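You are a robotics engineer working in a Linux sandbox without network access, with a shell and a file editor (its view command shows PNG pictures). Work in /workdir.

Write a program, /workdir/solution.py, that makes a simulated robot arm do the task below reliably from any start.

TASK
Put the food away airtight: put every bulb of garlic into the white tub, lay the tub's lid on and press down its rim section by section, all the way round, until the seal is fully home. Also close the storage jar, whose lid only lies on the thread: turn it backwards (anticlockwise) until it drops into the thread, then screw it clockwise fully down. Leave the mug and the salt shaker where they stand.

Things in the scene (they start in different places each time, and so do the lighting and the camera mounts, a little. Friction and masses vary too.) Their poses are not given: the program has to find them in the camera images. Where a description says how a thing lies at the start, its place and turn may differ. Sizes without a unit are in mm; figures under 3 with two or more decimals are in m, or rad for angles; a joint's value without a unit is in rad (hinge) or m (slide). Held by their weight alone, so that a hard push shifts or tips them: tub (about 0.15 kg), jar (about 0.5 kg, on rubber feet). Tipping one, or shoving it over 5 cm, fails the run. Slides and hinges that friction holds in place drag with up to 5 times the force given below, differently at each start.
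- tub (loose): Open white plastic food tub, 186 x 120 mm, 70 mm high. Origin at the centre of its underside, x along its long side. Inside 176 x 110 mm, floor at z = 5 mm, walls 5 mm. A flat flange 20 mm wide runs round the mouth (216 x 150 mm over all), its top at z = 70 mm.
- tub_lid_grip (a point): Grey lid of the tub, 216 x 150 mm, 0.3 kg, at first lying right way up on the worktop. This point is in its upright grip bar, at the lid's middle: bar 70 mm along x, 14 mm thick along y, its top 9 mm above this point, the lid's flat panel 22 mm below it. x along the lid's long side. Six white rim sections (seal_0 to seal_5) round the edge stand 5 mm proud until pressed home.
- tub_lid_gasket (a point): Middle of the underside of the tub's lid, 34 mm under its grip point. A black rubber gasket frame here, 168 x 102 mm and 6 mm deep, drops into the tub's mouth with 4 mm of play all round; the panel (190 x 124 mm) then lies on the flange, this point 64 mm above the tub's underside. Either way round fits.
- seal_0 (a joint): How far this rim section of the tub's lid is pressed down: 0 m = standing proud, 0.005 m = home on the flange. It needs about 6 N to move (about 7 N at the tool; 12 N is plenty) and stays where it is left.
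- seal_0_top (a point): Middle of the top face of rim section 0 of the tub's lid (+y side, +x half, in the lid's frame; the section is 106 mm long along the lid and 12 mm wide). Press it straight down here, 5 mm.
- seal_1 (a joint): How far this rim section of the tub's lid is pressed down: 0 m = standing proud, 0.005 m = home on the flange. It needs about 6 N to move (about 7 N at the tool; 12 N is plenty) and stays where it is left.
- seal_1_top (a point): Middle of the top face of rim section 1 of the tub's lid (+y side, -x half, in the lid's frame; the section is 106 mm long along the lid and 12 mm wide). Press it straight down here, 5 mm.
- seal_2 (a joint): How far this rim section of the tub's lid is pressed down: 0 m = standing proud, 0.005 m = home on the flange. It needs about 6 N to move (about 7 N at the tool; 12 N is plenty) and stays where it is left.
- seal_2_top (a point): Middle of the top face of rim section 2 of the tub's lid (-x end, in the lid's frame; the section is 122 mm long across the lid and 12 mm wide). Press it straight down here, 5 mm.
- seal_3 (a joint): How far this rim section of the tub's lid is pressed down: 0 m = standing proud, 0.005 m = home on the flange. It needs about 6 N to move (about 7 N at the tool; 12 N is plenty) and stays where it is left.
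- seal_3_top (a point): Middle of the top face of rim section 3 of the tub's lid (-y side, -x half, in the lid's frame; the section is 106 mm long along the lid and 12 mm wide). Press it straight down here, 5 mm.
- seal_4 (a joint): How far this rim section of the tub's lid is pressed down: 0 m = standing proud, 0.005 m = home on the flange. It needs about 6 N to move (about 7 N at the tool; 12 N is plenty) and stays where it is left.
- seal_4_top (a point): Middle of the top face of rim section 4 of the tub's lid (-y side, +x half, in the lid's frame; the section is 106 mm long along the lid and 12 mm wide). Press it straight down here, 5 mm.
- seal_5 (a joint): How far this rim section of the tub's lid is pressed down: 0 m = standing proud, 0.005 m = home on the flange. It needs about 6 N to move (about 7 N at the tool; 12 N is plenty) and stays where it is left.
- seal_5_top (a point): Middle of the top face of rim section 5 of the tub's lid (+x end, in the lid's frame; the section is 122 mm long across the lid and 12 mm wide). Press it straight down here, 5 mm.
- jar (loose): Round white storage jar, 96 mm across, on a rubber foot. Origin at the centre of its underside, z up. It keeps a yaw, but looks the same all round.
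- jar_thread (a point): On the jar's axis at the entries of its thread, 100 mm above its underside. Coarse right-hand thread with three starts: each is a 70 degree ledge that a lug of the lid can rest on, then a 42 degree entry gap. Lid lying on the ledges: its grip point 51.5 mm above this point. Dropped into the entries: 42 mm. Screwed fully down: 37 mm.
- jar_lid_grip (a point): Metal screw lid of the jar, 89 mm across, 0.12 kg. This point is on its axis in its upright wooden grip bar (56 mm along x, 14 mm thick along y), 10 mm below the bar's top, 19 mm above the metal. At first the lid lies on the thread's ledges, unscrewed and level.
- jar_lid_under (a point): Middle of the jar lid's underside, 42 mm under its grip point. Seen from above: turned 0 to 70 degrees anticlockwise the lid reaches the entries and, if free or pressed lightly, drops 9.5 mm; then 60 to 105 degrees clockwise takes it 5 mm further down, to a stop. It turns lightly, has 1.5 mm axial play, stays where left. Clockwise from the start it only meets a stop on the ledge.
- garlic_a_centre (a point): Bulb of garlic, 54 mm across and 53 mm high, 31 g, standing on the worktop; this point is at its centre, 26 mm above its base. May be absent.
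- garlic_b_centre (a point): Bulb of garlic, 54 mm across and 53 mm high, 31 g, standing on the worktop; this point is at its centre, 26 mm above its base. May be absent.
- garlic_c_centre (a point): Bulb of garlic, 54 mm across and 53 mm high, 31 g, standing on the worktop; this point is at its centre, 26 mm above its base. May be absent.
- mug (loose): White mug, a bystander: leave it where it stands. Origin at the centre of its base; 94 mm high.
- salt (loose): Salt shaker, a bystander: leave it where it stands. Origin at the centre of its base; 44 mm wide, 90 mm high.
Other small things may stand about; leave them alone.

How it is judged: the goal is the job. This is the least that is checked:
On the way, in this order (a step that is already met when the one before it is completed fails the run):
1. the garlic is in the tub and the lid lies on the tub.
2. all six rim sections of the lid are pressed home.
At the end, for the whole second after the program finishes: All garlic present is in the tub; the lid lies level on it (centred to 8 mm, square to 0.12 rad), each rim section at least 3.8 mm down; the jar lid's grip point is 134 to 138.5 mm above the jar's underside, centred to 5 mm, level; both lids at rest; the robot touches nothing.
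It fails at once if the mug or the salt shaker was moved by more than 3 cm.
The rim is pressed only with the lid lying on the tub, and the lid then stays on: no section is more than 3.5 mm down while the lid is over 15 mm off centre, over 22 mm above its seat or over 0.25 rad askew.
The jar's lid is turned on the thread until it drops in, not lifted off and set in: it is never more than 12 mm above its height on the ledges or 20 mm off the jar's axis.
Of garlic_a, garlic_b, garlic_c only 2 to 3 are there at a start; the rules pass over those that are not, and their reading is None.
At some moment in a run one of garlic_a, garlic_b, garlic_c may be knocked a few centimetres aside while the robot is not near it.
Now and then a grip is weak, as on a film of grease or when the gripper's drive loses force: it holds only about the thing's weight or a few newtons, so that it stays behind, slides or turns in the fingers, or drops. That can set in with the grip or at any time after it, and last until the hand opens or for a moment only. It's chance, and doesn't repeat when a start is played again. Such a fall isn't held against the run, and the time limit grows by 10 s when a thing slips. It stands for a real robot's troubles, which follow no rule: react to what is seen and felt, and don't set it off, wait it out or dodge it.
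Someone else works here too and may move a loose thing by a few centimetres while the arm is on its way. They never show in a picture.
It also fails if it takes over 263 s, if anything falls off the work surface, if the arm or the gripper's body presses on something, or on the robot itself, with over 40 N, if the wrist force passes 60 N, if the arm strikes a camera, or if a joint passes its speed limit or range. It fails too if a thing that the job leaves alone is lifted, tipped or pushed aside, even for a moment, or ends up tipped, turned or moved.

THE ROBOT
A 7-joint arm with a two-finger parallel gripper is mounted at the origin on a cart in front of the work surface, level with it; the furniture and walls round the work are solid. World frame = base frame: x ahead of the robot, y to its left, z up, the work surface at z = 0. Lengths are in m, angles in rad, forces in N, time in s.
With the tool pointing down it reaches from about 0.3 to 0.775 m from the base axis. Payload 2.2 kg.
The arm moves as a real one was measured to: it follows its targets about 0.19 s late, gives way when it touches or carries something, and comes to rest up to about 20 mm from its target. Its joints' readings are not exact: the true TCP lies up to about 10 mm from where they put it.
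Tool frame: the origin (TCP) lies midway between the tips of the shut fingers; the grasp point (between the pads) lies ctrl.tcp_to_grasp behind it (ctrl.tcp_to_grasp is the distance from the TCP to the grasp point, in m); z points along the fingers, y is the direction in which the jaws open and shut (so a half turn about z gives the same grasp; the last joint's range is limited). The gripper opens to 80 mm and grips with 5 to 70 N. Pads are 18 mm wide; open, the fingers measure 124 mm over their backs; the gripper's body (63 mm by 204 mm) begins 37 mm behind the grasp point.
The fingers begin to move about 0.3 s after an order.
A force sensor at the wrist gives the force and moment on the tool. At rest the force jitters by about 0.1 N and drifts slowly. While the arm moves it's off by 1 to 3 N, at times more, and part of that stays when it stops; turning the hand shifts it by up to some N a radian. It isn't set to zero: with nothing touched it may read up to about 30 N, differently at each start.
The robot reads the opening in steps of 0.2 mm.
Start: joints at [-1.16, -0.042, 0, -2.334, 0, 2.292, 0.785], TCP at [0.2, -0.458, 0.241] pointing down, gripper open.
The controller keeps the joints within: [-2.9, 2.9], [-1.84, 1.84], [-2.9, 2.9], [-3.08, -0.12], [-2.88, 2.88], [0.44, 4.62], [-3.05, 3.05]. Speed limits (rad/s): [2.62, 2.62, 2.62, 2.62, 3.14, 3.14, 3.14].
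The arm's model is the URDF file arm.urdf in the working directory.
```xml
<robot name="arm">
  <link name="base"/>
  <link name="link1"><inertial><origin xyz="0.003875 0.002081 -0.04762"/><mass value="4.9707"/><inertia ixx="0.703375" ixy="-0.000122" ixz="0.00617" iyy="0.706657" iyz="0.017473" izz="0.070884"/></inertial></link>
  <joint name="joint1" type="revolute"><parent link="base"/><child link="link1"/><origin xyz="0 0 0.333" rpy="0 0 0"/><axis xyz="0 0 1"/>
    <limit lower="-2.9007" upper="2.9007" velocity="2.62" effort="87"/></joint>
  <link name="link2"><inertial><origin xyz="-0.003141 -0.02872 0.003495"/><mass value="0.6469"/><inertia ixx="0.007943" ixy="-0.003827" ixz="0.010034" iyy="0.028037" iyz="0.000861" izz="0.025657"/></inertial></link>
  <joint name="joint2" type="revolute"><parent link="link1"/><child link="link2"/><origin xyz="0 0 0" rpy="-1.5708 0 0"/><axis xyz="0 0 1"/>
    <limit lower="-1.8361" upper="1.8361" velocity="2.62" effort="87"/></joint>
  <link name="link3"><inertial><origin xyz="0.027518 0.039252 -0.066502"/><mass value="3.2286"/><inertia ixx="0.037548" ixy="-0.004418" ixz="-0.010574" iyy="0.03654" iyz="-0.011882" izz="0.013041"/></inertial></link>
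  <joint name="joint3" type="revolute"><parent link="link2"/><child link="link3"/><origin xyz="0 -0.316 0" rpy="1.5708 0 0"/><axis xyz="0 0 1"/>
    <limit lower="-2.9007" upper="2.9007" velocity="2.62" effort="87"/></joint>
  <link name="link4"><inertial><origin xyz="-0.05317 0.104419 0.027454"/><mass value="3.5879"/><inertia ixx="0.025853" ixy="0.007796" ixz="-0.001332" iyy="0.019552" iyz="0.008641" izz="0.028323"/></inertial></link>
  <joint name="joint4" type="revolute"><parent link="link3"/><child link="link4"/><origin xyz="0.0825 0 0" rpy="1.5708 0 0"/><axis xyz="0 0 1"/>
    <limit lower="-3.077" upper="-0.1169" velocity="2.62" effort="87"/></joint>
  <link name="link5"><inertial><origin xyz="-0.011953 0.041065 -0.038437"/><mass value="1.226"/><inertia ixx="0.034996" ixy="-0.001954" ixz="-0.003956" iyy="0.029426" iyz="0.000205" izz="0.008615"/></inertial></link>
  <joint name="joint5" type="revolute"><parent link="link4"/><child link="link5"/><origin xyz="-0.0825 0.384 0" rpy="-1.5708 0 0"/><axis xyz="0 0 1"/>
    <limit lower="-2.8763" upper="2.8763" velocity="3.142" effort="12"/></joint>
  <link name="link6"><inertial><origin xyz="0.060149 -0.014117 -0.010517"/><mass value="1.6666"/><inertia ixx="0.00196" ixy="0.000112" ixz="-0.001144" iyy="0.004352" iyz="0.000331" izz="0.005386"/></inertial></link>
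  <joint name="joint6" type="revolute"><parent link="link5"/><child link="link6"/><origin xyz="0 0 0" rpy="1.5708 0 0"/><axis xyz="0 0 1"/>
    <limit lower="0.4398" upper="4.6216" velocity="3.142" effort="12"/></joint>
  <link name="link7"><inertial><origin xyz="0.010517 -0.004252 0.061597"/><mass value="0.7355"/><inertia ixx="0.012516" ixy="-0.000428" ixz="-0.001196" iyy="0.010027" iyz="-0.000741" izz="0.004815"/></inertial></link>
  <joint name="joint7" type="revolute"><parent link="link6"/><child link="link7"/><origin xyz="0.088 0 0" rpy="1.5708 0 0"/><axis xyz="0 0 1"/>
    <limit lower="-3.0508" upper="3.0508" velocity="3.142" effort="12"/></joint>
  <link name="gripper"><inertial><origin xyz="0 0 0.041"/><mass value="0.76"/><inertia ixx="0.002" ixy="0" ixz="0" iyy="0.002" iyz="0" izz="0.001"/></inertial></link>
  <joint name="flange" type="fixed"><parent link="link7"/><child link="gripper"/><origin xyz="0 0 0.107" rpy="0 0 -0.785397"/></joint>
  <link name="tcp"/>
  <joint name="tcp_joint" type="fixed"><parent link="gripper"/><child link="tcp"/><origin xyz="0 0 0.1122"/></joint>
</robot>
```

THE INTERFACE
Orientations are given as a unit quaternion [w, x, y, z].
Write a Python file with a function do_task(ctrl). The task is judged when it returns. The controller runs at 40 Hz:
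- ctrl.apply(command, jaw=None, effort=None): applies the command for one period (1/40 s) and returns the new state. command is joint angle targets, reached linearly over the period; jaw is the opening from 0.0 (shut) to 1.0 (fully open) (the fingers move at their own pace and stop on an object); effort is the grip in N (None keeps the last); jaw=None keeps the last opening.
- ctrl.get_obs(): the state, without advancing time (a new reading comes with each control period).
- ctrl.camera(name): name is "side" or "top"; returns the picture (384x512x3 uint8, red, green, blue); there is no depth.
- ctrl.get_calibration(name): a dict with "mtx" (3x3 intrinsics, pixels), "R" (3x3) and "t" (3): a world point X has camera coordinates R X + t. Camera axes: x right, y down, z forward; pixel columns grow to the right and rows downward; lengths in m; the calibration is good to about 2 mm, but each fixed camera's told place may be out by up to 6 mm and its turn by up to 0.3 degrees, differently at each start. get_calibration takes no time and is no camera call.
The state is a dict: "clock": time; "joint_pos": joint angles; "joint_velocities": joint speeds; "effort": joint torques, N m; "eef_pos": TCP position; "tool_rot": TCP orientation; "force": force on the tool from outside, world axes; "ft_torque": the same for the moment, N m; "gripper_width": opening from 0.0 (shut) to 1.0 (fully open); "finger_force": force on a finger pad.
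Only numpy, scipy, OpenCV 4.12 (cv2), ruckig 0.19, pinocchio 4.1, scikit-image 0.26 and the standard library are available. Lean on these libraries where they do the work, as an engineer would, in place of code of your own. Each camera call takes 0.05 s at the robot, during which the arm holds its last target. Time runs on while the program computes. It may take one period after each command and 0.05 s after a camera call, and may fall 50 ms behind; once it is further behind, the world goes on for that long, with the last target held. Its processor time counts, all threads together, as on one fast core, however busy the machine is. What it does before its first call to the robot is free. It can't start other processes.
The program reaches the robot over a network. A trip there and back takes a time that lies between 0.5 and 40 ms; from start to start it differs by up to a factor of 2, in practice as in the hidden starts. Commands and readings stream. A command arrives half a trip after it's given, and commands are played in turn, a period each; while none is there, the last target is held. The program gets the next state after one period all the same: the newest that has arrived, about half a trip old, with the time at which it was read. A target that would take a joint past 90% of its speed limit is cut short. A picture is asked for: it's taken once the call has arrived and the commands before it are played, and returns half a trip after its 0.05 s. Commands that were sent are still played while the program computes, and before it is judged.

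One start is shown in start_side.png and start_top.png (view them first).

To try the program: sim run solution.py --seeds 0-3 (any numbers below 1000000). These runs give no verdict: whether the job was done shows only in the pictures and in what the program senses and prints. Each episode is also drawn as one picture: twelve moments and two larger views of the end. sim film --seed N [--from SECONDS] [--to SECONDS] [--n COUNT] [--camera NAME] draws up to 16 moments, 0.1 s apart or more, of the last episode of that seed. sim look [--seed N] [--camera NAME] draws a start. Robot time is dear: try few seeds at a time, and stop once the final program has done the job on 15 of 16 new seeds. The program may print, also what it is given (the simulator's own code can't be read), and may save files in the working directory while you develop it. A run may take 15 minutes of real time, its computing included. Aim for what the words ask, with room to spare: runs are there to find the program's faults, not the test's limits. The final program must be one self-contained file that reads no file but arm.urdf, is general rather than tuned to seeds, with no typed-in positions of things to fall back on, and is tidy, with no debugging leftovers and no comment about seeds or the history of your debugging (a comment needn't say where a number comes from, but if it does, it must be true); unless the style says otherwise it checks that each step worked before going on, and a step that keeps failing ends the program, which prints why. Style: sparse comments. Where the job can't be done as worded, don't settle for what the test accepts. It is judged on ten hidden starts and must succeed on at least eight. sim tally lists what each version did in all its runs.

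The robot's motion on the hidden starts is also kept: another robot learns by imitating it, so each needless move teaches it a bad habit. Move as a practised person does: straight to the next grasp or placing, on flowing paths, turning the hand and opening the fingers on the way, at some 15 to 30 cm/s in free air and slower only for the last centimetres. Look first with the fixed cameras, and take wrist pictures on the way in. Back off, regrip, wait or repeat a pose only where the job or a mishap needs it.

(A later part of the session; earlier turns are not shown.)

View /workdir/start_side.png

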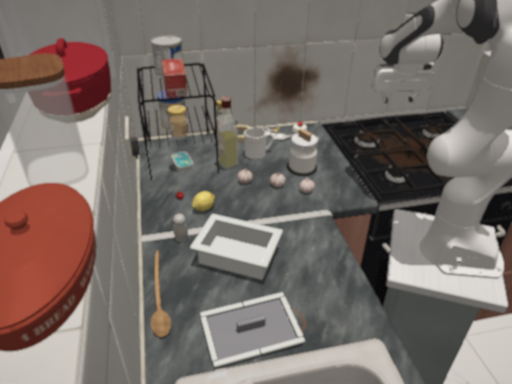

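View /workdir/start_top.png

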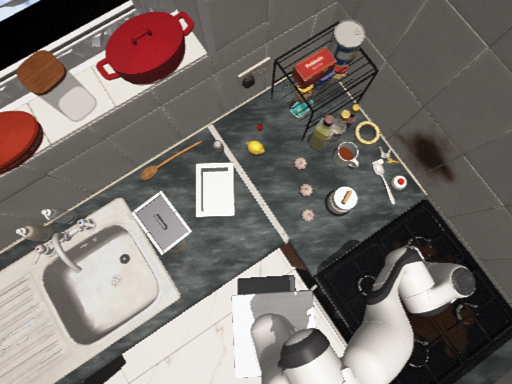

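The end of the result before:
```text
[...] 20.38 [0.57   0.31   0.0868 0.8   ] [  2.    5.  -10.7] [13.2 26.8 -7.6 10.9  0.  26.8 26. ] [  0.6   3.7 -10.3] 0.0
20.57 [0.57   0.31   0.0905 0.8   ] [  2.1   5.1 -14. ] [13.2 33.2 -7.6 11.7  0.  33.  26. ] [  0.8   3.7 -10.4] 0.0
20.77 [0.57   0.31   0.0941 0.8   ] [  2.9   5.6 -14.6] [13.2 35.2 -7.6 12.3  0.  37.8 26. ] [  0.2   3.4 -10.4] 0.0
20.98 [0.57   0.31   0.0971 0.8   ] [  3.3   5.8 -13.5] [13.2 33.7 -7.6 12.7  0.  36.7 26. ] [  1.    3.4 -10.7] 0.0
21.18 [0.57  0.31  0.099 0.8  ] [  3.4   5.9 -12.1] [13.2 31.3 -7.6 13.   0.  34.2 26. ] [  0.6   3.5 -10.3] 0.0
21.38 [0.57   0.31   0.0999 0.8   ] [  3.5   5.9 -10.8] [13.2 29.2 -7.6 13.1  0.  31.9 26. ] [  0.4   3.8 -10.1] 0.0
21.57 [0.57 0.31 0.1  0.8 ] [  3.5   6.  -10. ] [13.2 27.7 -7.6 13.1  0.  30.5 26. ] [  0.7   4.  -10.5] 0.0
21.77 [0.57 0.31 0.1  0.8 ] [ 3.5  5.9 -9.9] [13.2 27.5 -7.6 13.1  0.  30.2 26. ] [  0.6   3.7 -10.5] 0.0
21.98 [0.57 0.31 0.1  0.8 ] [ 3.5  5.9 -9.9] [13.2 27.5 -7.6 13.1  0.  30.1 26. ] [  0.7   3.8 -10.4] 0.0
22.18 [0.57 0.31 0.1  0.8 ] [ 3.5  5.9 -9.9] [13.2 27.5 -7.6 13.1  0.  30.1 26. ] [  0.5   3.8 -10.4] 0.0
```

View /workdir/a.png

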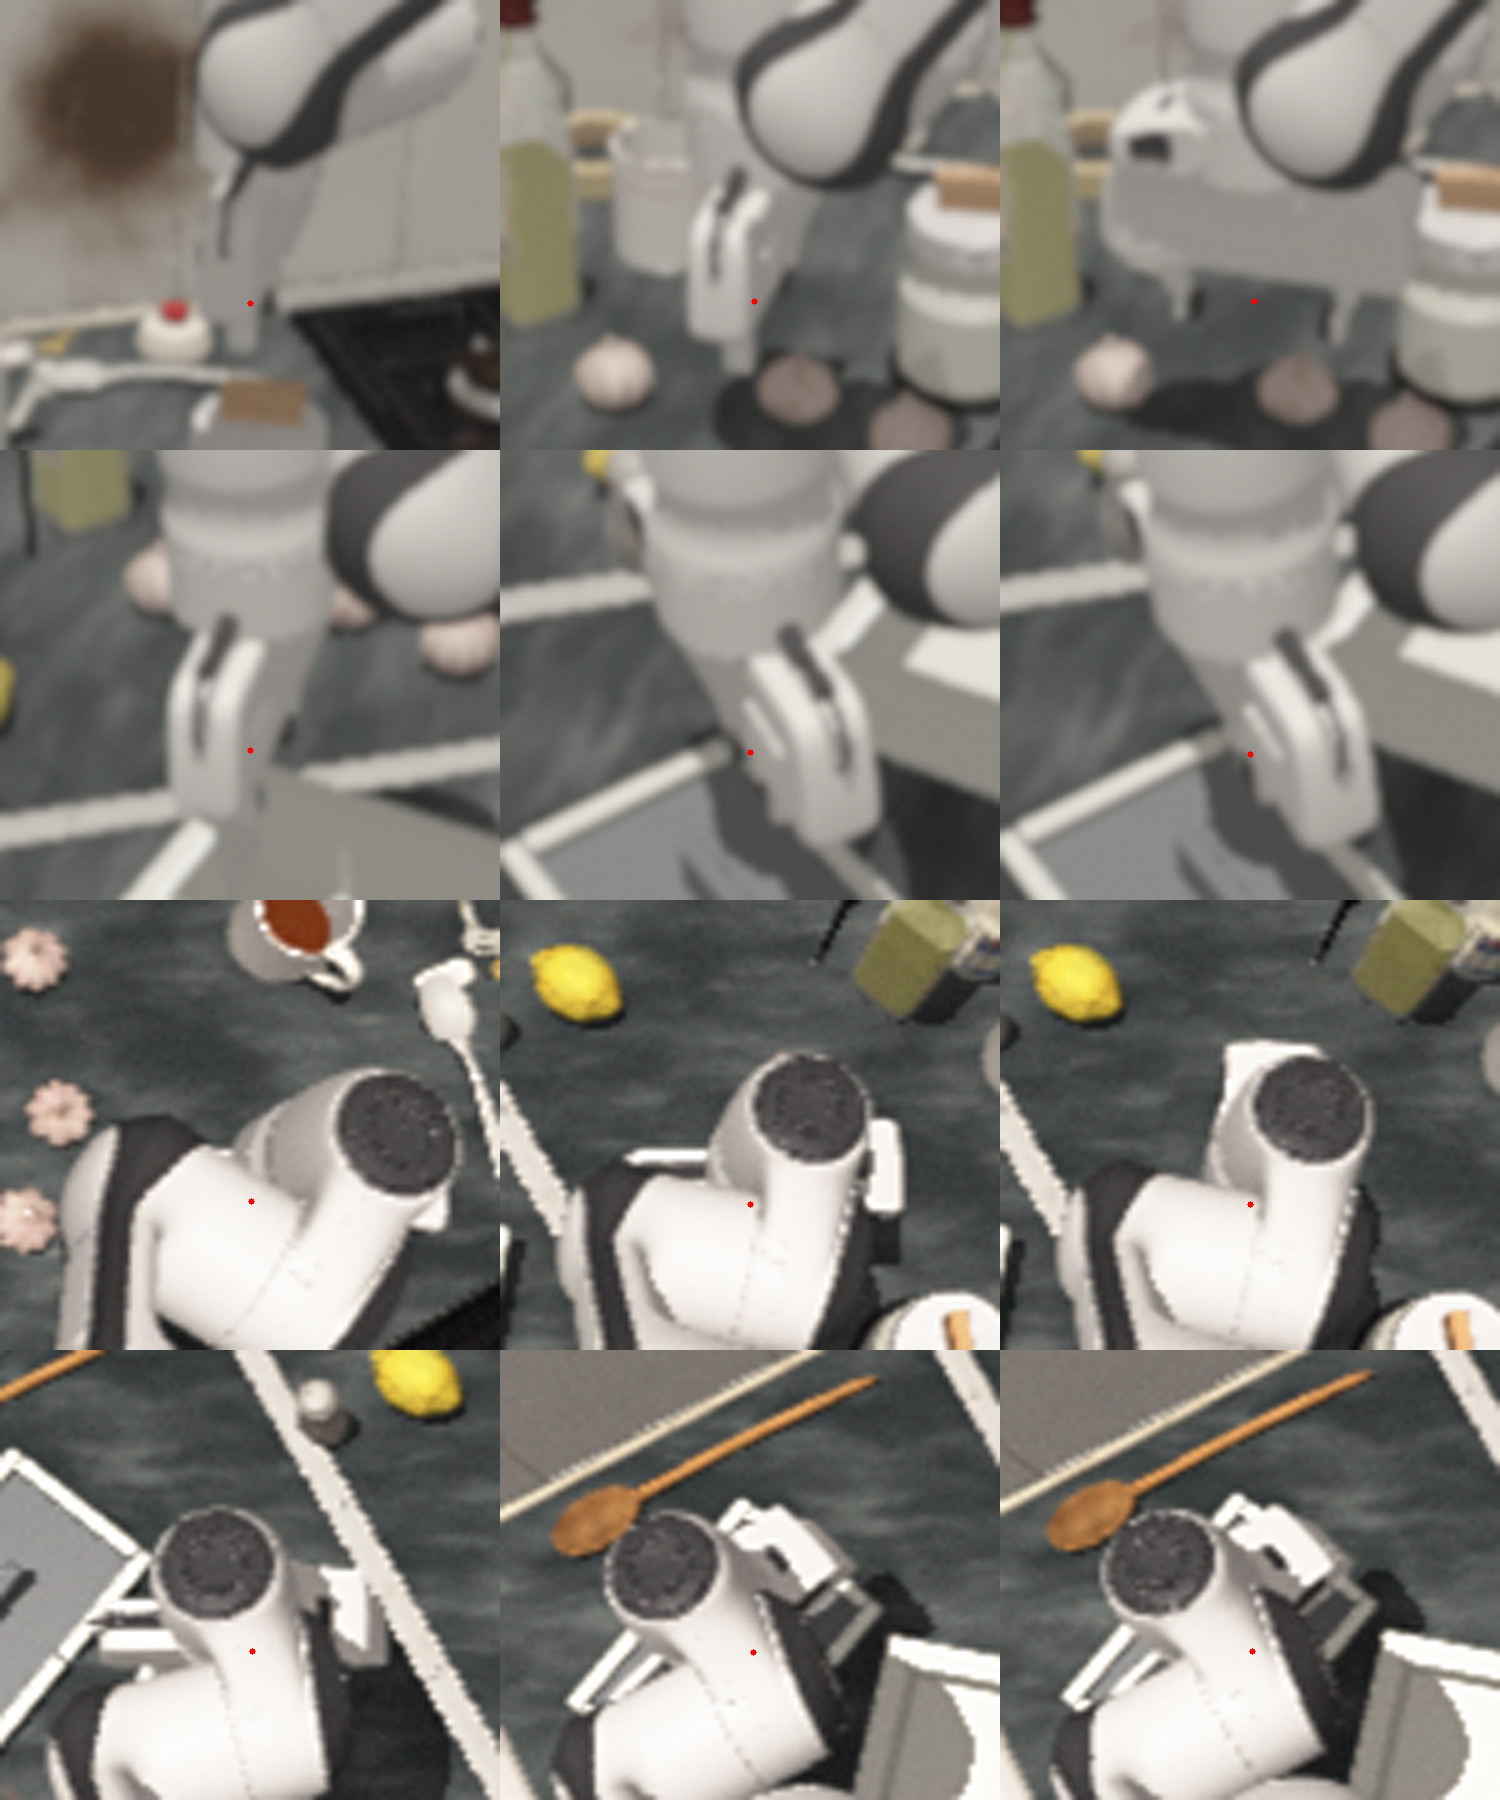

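```bash
cd /workdir; cat > id.py <<'E'
import pickle,numpy as np,pinocchio as pin
from scipy.optimize import least_squares
np.set_printoptions(precision=3,suppress=True,linewidth=200)
M=pin.buildModelFromUrdf('arm.urdf'); D=M.createData(); F=M.getFrameId('tcp')
log,pics,cal=pickle.load(open('logs/ex1.pkl','rb'))
C=np.array([l[0] for l in log]);Q=np.array([l[2]['joint_pos'] for l in log]);V=np.array([l[2]['joint_velocities'] for l in log]);E=np.array([l[2]['effort'] for l in log]);t=np.array([l[2]['clock'] for l in log])
print(t[:10],np.unique(np.round(np.diff(t),3),return_counts=True))
G=np.array([pin.computeGeneralizedGravity(M,D,q).copy() for q in Q])
Js=np.array([pin.computeFrameJacobian(M,D,q,F,pin.LOCAL_WORLD_ALIGNED).copy() for q in Q])
for i in range(0,len(t),16): print('%.2f'%t[i],E[i]-G[i],(C[i]-Q[i])*1e3,V[i])
idx=np.arange(len(t))
for off in (0,.05,.107,.1122,.2192):
 for dl in (.5,1,1.5,2,2.5,3):
  Cd=np.stack([np.interp(idx-dl,idx,C[:,j]) for j in range(7)],1)
  A=[]
  for i in idx:
    J=Js[i].copy(); J[:3]+=np.cross(J[3:].T,[0,0,off]).T
    e=Cd[i]-Q[i]; v=V[i]
    A.append(np.c_[np.diag(e),-np.diag(v),J[:3].T@J[:3]@e,J[3:].T@J[3:]@e,-J[:3].T@J[:3]@v,-J[3:].T@J[3:]@v,np.eye(7)])
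  A=np.vstack(A);b=(E-G).ravel(); x=np.linalg.lstsq(A,b,rcond=None)[0]
  print(off,dl,np.std(A@x-b).round(3),x[:18].round(1))
E
python id.py
```

```text
[0.008 0.033 0.058 0.083 0.108 0.133 0.158 0.183 0.208 0.233] (array([0.025, 0.192, 0.2  ]), array([831,   4,   4]))
0.01 [ 0.007 -0.147  0.007 -0.037  0.033 -0.056  0.099] [ 0.12  -0.669 -0.104 -1.165 -0.013  1.881 -0.026] [-0.001 -0.    -0.001  0.002 -0.004  0.    -0.   ]
0.41 [ 2.473 -0.337  2.057 -0.507 -0.169  0.272 -0.585] [ 77.234 -14.896  -0.101 -32.111  -0.008  21.544 -71.811] [ 0.158  0.001  0.003 -0.038 -0.001  0.    -0.119]
0.81 [ 1.311 -0.149  1.681 -0.275 -0.029  0.56  -0.442] [ 172.625   15.836   -0.699  -13.303   -0.012   44.492 -163.543] [ 0.754  0.004  0.014 -0.106 -0.003  0.123 -0.533]
1.21 [-1.376 -0.003 -0.572  1.884 -0.045  0.531 -0.455] [  89.177   71.957   -4.147   69.746   -0.011    9.276 -136.888] [ 0.587  0.219  0.002  0.143 -0.001  0.078 -0.522]
1.61 [-0.627 -0.594 -0.618  1.441 -0.254  0.458 -0.503] [  0.366  16.593  -4.156  24.32   -0.012   1.72  -38.6  ] [ 0.025  0.076 -0.002  0.068  0.001 -0.    -0.109]
2.01 [-0.156 -0.206 -0.339  1.412 -0.268  0.403 -0.569] [ -0.124  10.864  -3.845  17.949  -0.008   1.718 -24.459] [ 0.    -0.001 -0.     0.002  0.003 -0.003 -0.005]
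2.58 [-0.103 -0.132 -0.295  1.476 -0.25   0.414 -0.51 ] [  3.49   12.195  -3.846  17.362  -0.007   3.627 -20.49 ] [-0.    -0.001  0.001  0.001  0.001  0.001  0.001]
2.98 [ 3.049  1.279  2.154 -0.031  0.209  0.46   0.611] [111.83   66.865  -3.841  17.342  -0.011  57.645 112.533] [ 0.3    0.135  0.001 -0.    -0.001  0.146  0.197]
3.38 [-0.629 -0.262 -0.217  1.684  0.256  0.574  0.454] [ 92.938  99.531  -3.848  75.137  -0.006  31.784 109.969] [0.547 0.382 0.001 0.169 0.001 0.203 0.532]
3.78 [-1.059 -1.282 -1.099  1.46   0.23   0.586  0.549] [ 1.911 14.252 -3.847 24.101 -0.01   2.887 21.44 ] [ 0.032  0.096 -0.002  0.086  0.002  0.003  0.039]
4.18 [-0.229 -0.296 -0.297  1.273  0.291  0.333  0.463] [ 1.276  7.92  -1.075 14.999 -0.011  2.88  20.206] [-0.001 -0.    -0.     0.     0.001 -0.001 -0.001]
4.75 [-0.232 -0.313 -0.269  1.265  0.212  0.388  0.554] [ 1.279  7.921 -1.078 14.999 -0.01   2.878  5.113] [-0.001  0.001  0.001  0.001 -0.     0.    -0.001]
5.15 [ 0.403 -0.354  0.283  1.269 -0.26   0.38  -0.659] [   1.277    7.916   -1.079   14.997   -0.009    2.882 -430.078] [ 0.     0.    -0.001  0.     0.001  0.001 -1.347]
5.55 [ 0.119 -0.351  0.053  1.359 -0.133  0.541 -0.552] [   1.28     7.916   -1.074   14.995   -0.009    2.88  -495.558] [-0.001  0.001 -0.001 -0.001  0.     0.    -2.053]
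5.95 [ 0.214 -0.416  0.136  1.384 -0.157  0.487 -0.351] [  1.278   7.92   -1.072  15.002  -0.015   2.88  -61.51 ] [-0.001 -0.     0.     0.002  0.    -0.    -0.368]
6.35 [ 0.371 -0.401  0.308  1.348 -0.338  0.53  -0.503] [  1.278   7.92   -1.078  15.     -0.015   2.881 -22.493] [ 0.002 -0.002  0.003 -0.001 -0.001 -0.002 -0.007]
6.92 [ 0.426 -0.398  0.297  1.289 -0.307  0.451 -0.504] [ 5.359  5.661 -1.071 11.673 -0.011  3.957 -2.355] [-0.001 -0.    -0.001 -0.001 -0.001 -0.002  0.001]
7.33 [ 4.136 -2.678  3.569 -1.057  0.045  0.712  0.693] [135.224 -64.331  -1.071 -83.149  -0.013  32.604 558.686] [ 0.376 -0.01   0.001 -0.08   0.001  0.022  1.731]
7.72 [-0.532 -2.323  0.069 -0.47   0.174  0.568  0.63 ] [138.527 -55.735  -3.333 -49.353  -0.012  13.226 826.56 ] [ 0.698 -0.144  0.005 -0.14  -0.     0.007  2.154]
8.12 [-2.04  -2.121 -1.614 -0.501  0.02   0.338 -0.055] [ -4.921 -28.559  -3.689 -24.969  -0.012   9.307 151.337] [ 0.058 -0.003  0.    -0.005  0.001  0.002  1.31 ]
8.53 [-0.68  -2.172 -0.262 -0.463  0.183  0.38   0.604] [ -6.1   -28.524   4.527 -24.101  -0.011   9.304  23.56 ] [ 0.001  0.001 -0.002 -0.001 -0.002 -0.     0.03 ]
9.09 [-0.76  -2.243 -0.253 -0.378  0.255  0.37   0.524] [ -3.19  -25.468   4.529 -20.768  -0.012   9.018  15.333] [-0.    -0.     0.002 -0.001 -0.002 -0.002  0.   ]
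9.49 [ 2.402  1.096  2.537  2.012 -0.333  0.371 -0.603] [  76.521   96.199    4.517  119.599   -0.019  -12.766 -147.741] [ 0.248  0.08   0.002  0.135 -0.    -0.    -0.394]
9.89 [-0.514  0.012  0.237  1.    -0.103 -1.035 -0.431] [  53.826  142.459    2.061  198.109   -0.009  -74.745 -182.86 ] [ 0.356  0.561  0.002  0.691  0.001 -0.117 -0.761]
10.29 [-0.755 -1.472 -0.368  1.277 -0.129 -0.943 -0.487] [ -4.688  18.694   1.979  46.413  -0.007 -43.767 -41.526] [ 0.019  0.14  -0.001  0.187  0.001 -0.047 -0.147]
10.69 [-0.338 -0.425  0.003  1.276 -0.237 -0.825 -0.489] [ -5.073   7.423   2.082  27.284  -0.015 -35.513 -24.105] [-0.002 -0.     0.003  0.005 -0.001 -0.002 -0.004]
11.27 [-0.334 -0.382 -0.064  1.398 -0.229 -0.881 -0.519] [ -5.074   7.519   2.085  27.209  -0.011 -35.205 -23.652] [-0.001 -0.001 -0.    -0.001  0.002 -0.001  0.001]
11.67 [-0.361  0.005 -0.007  1.163 -0.207 -0.825 -0.521] [ -5.078  11.877   2.077  27.662  -0.011 -31.244 -23.651] [-0.003  0.001  0.001 -0.002  0.001 -0.002 -0.001]
12.07 [-0.322 -0.161 -0.028  1.433 -0.314 -0.518 -0.598] [ -5.073  16.079   2.085  28.723  -0.009 -23.126 -23.648] [ 0.001  0.022 -0.001  0.001 -0.001 -0.001 -0.   ]
12.47 [-0.413 -0.294 -0.036  1.422 -0.213 -0.279 -0.546] [ -5.072  13.417   2.082  27.081  -0.006 -18.455 -23.651] [-0.001  0.016  0.001  0.007  0.001  0.001  0.002]
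12.87 [-0.422 -0.14   0.032  1.405 -0.261 -0.304 -0.622] [ -5.07   10.877   2.083  25.518  -0.01  -18.236 -23.651] [ 0.002 -0.002  0.     0.001  0.001 -0.     0.   ]
13.27 [-0.41  -0.227 -0.032  1.391 -0.279 -0.277 -0.55 ] [ -5.074  10.879   2.081  25.363  -0.007 -18.237 -23.652] [-0.001 -0.    -0.001 -0.002  0.001  0.001 -0.001]
13.83 [-0.406 -0.171 -0.036  1.374 -0.199 -0.295 -0.535] [ -5.26   11.377   2.079  26.255  -0.009 -18.636 -23.84 ] [ 0.001 -0.001  0.001 -0.     0.001 -0.002  0.   ]
14.23 [-0.727 -0.089 -0.271  1.444 -0.143 -0.409 -0.558] [ -7.948  16.743   2.081  35.884  -0.013 -24.325 -26.167] [ 0.001  0.014 -0.     0.023  0.001 -0.001 -0.001]
14.63 [-1.245 -0.084 -0.403  1.399 -0.172 -0.785 -0.56 ] [-13.353  21.461   4.697  46.527  -0.01  -36.14  -28.622] [ 0.     0.035 -0.011  0.055  0.001  0.002 -0.011]
15.03 [-1.292 -0.172 -0.365  1.364 -0.193 -0.925 -0.577] [-15.886  20.246   7.174  46.876  -0.006 -41.925 -28.712] [-0.016  0.037 -0.001  0.067  0.    -0.03  -0.013]
15.43 [-1.222 -0.248 -0.283  1.474 -0.219 -1.001 -0.543] [-13.752  14.416   7.228  36.837  -0.007 -37.791 -26.71 ] [-0.006  0.022  0.002  0.033  0.001 -0.016 -0.002]
15.83 [-1.26  -0.194 -0.337  1.411 -0.181 -0.887 -0.585] [-13.113  10.74    7.226  30.936  -0.007 -35.526 -26.037] [-0.001  0.002 -0.     0.002 -0.001 -0.003 -0.001]
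16.23 [-1.245 -0.152 -0.26   1.476 -0.143 -0.895 -0.572] [-13.114  10.641   7.223  30.709  -0.011 -35.378 -26.031] [ 0.001  0.002 -0.001 -0.     0.001  0.     0.001]
16.81 [-1.257 -0.169 -0.233  1.38  -0.21  -0.889 -0.562] [-13.43   10.343   7.221  30.151  -0.01  -35.123 -26.343] [-0.001  0.001  0.001 -0.    -0.    -0.001  0.001]
17.21 [-1.358 -0.246 -0.479  1.079 -0.218 -0.901 -0.537] [-16.474   6.104   7.229  22.451  -0.007 -31.666 -29.287] [-0.011 -0.001 -0.     0.     0.002 -0.    -0.01 ]
17.61 [-1.303 -0.248 -0.333  0.391 -0.139 -0.828 -0.517] [-18.538  -2.389   7.454   7.027  -0.009 -24.733 -31.339] [-0.022 -0.     0.001  0.003 -0.001 -0.    -0.024]
18.01 [-1.213 -0.396 -0.269 -0.463 -0.252 -0.861 -0.539] [-17.419 -10.346   7.556  -7.316  -0.013 -18.257 -30.369] [-0.023  0.001  0.    -0.004 -0.001 -0.001 -0.025]
18.41 [-1.208 -0.902 -0.247 -0.377 -0.222 -0.587 -0.566] [-14.304 -13.692   7.552  -9.961  -0.006 -15.528 -27.317] [-0.01  -0.001  0.001 -0.007  0.     0.002 -0.01 ]
18.81 [-1.226 -0.972 -0.334 -0.414 -0.221 -0.594 -0.542] [-13.182 -13.832   7.561  -9.282  -0.011 -15.418 -26.093] [-0.    -0.001 -0.001 -0.001 -0.     0.001  0.002]
19.21 [-1.23  -0.962 -0.281 -0.363 -0.184 -0.609 -0.541] [-13.189 -13.832   7.555  -9.276  -0.005 -15.419 -26.082] [ 0.001  0.001  0.003 -0.     0.001 -0.001 -0.003]
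19.77 [-1.286 -0.932 -0.381 -0.355 -0.194 -0.588 -0.515] [-13.194 -14.288   7.557  -9.34   -0.007 -15.817 -26.081] [ 0.001 -0.001 -0.001  0.    -0.     0.001  0.002]
20.18 [-1.274 -1.681 -0.234 -0.06  -0.18  -0.668 -0.522] [-13.192 -20.759   7.553 -10.203  -0.01  -21.427 -26.07 ] [-0.     0.    -0.001 -0.001  0.    -0.001 -0.001]
20.57 [-1.251 -3.203 -0.255  0.674 -0.206 -0.781 -0.587] [-13.182 -33.154   7.556 -11.669  -0.009 -33.023 -26.018] [-0.001 -0.011 -0.002 -0.002  0.001 -0.     0.   ]
20.98 [-1.259 -2.819 -0.191  0.374 -0.163 -0.913 -0.544] [-13.186 -33.676   7.553 -12.72   -0.014 -36.661 -26.001] [ 0.    -0.034  0.001 -0.001  0.001 -0.033  0.001]
21.38 [-1.283 -2.725 -0.266  0.313 -0.154 -0.901 -0.531] [-13.183 -29.162   7.553 -13.066  -0.007 -31.946 -25.975] [ 0.001 -0.013 -0.     0.    -0.001 -0.013 -0.   ]
21.77 [-1.166 -2.829 -0.23   0.341 -0.233 -0.813 -0.508] [-13.191 -27.539   7.559 -13.079  -0.009 -30.152 -25.957] [ 0.001 -0.    -0.001 -0.001  0.     0.001  0.002]
22.18 [-1.284 -2.825 -0.168  0.329 -0.216 -0.959 -0.487] [-13.189 -27.539   7.56  -13.077  -0.005 -30.118 -25.958] [ 0.     0.002  0.001 -0.002 -0.001  0.    -0.001]
0 0.5 0.28 [   23.6    38.7    33.     19.5 -4895.7    29.3     2.      4.9     8.3    -1.9     5.6    -2.9     5.5     0.4   162.6     1.5    24.7     0.2]
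0 1 0.263 [   26.3    40.1    34.2    20.5 -4246.2    29.7     2.2     5.2     8.5    -2.5     5.8    -2.8     5.4     0.4   178.      1.7    26.      0.3]
0 1.5 0.246 [   29.2    41.5    35.6    21.3 -3550.9    30.      2.3     5.5     8.5    -3.      5.9    -2.8     5.3     0.4   194.4     1.9    27.      0.3]
0 2 0.23 [   32.7    42.6    37.2    21.9 -2734.     30.2     2.3     5.8     8.5    -3.6     6.     -2.8     5.1     0.4   213.6     2.2    28.2     0.3]
0 2.5 0.216 [   36.4    43.5    39.2    22.2 -1881.8    30.3     2.4     6.      8.5    -4.2     5.9    -2.9     4.8     0.4   233.7     2.4    29.      0.4]
0 3 0.204 [  40.7   44.2   41.3   22.2 -885.9   30.4    2.2    6.3    8.3   -5.     5.8   -2.9    4.5    0.3  256.8    2.8   29.8    0.4]
0.05 0.5 0.279 [   21.3    36.1    35.3    20.8 -7462.3    29.6     1.7     4.5     7.9    -1.2     5.8    -1.5     5.3     0.3   170.3     1.8    26.      0.3]
0.05 1 0.261 [   23.6    37.2    36.7    21.8 -6678.7    30.1     1.8     4.8     8.     -1.7     6.     -1.4     5.2     0.3   187.      2.1    27.3     0.3]
0.05 1.5 0.244 [   26.     38.2    38.4    22.6 -5834.     30.4     1.9     5.      8.1    -2.1     6.2    -1.4     5.      0.3   205.      2.4    28.5     0.4]
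0.05 2 0.226 [   28.9    39.     40.4    23.2 -4841.3    30.7     1.8     5.2     8.1    -2.7     6.2    -1.5     4.9     0.3   226.3     2.7    29.9     0.4]
0.05 2.5 0.21 [   31.9    39.5    42.7    23.5 -3804.5    31.      1.8     5.4     8.     -3.3     6.2    -1.5     4.6     0.3   248.9     3.     30.9     0.5]
0.05 3 0.197 [   35.3    39.7    45.4    23.5 -2604.2    31.1     1.5     5.6     7.8    -4.      6.1    -1.6     4.4     0.2   275.3     3.4    32.      0.5]
0.107 0.5 0.282 [    19.8     33.1     36.4     22.6 -11098.1     29.3      1.4      4.3      7.5     -0.9      6.2      0.1      4.8      0.2    174.8      2.1     26.6      0.4]
0.107 1 0.264 [    21.9     34.      38.      23.7 -10225.9     29.8      1.4      4.5      7.6     -1.4      6.4      0.1      4.7      0.2    192.1      2.5     28.       0.4]
0.107 1.5 0.247 [   24.     34.7    39.8    24.7 -9278.1    30.1     1.4     4.7     7.6    -1.8     6.5     0.1     4.6     0.2   210.8     2.8    29.3     0.5]
0.107 2 0.23 [   26.6    35.1    42.     25.4 -8160.5    30.5     1.3     4.9     7.6    -2.3     6.6     0.      4.4     0.2   233.      3.2    30.7     0.5]
0.107 2.5 0.215 [   29.1    35.2    44.5    25.9 -6988.1    30.7     1.1     5.      7.5    -2.8     6.6    -0.1     4.2     0.1   256.6     3.6    31.7     0.6]
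0.107 3 0.201 [   32.     34.9    47.5    26.1 -5637.1    30.9     0.8     5.2     7.3    -3.4     6.4    -0.3     4.      0.1   284.5     4.1    32.9     0.7]
0.1122 0.5 0.282 [    19.7     32.9     36.5     22.8 -11461.      29.2      1.4      4.3      7.4     -1.       6.2      0.2      4.8      0.2    174.9      2.2     26.7      0.4]
0.1122 1 0.265 [    21.8     33.7     38.      23.9 -10584.3     29.7      1.4      4.5      7.5     -1.4      6.4      0.2      4.7      0.2    192.3      2.5     28.1      0.4]
0.1122 1.5 0.248 [   23.9    34.4    39.9    24.9 -9631.     30.1     1.4     4.7     7.6    -1.8     6.6     0.2     4.6     0.2   211.      2.8    29.3     0.5]
0.1122 2 0.231 [   26.5    34.7    42.     25.7 -8506.4    30.4     1.3     4.9     7.5    -2.3     6.6     0.1     4.4     0.2   233.2     3.2    30.7     0.5]
0.1122 2.5 0.215 [   29.     34.8    44.6    26.2 -7326.2    30.6     1.1     5.      7.4    -2.8     6.6     0.      4.2     0.1   256.9     3.7    31.8     0.6]
0.1122 3 0.202 [   31.9    34.5    47.5    26.4 -5966.7    30.9     0.7     5.1     7.2    -3.3     6.5    -0.2     3.9     0.    284.7     4.2    32.9     0.7]
0.2192 0.5 0.298 [    19.8     28.1     33.8     27.  -19602.5     26.6      1.1      4.3      6.8     -3.1      6.9      2.2      3.5      0.2    172.4      2.5     26.3      0.5]
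0.2192 1 0.283 [    22.      28.6     35.3     28.4 -18752.8     26.9      1.       4.5      6.9     -3.4      7.2      2.2      3.4      0.1    188.8      2.9     27.5      0.5]
0.2192 1.5 0.269 [    24.3     28.8     37.1     29.8 -17815.6     27.1      0.9      4.7      6.9     -3.7      7.3      2.2      3.3      0.1    206.3      3.3     28.5      0.6]
0.2192 2 0.255 [    26.9     28.7     39.1     31.  -16700.5     27.2      0.6      5.       6.9     -4.1      7.4      2.       3.1      0.     226.9      3.8     29.6      0.7]
0.2192 2.5 0.244 [    29.7     28.3     41.4     32.  -15518.3     27.2      0.3      5.1      6.8     -4.4      7.4      1.8      2.9     -0.     248.4      4.4     30.3      0.8]
0.2192 3 0.235 [    32.8     27.4     44.      32.7 -14159.5     27.1     -0.2      5.3      6.6     -4.8      7.2      1.4      2.6     -0.1    273.5      5.      31.1      0.8]
```

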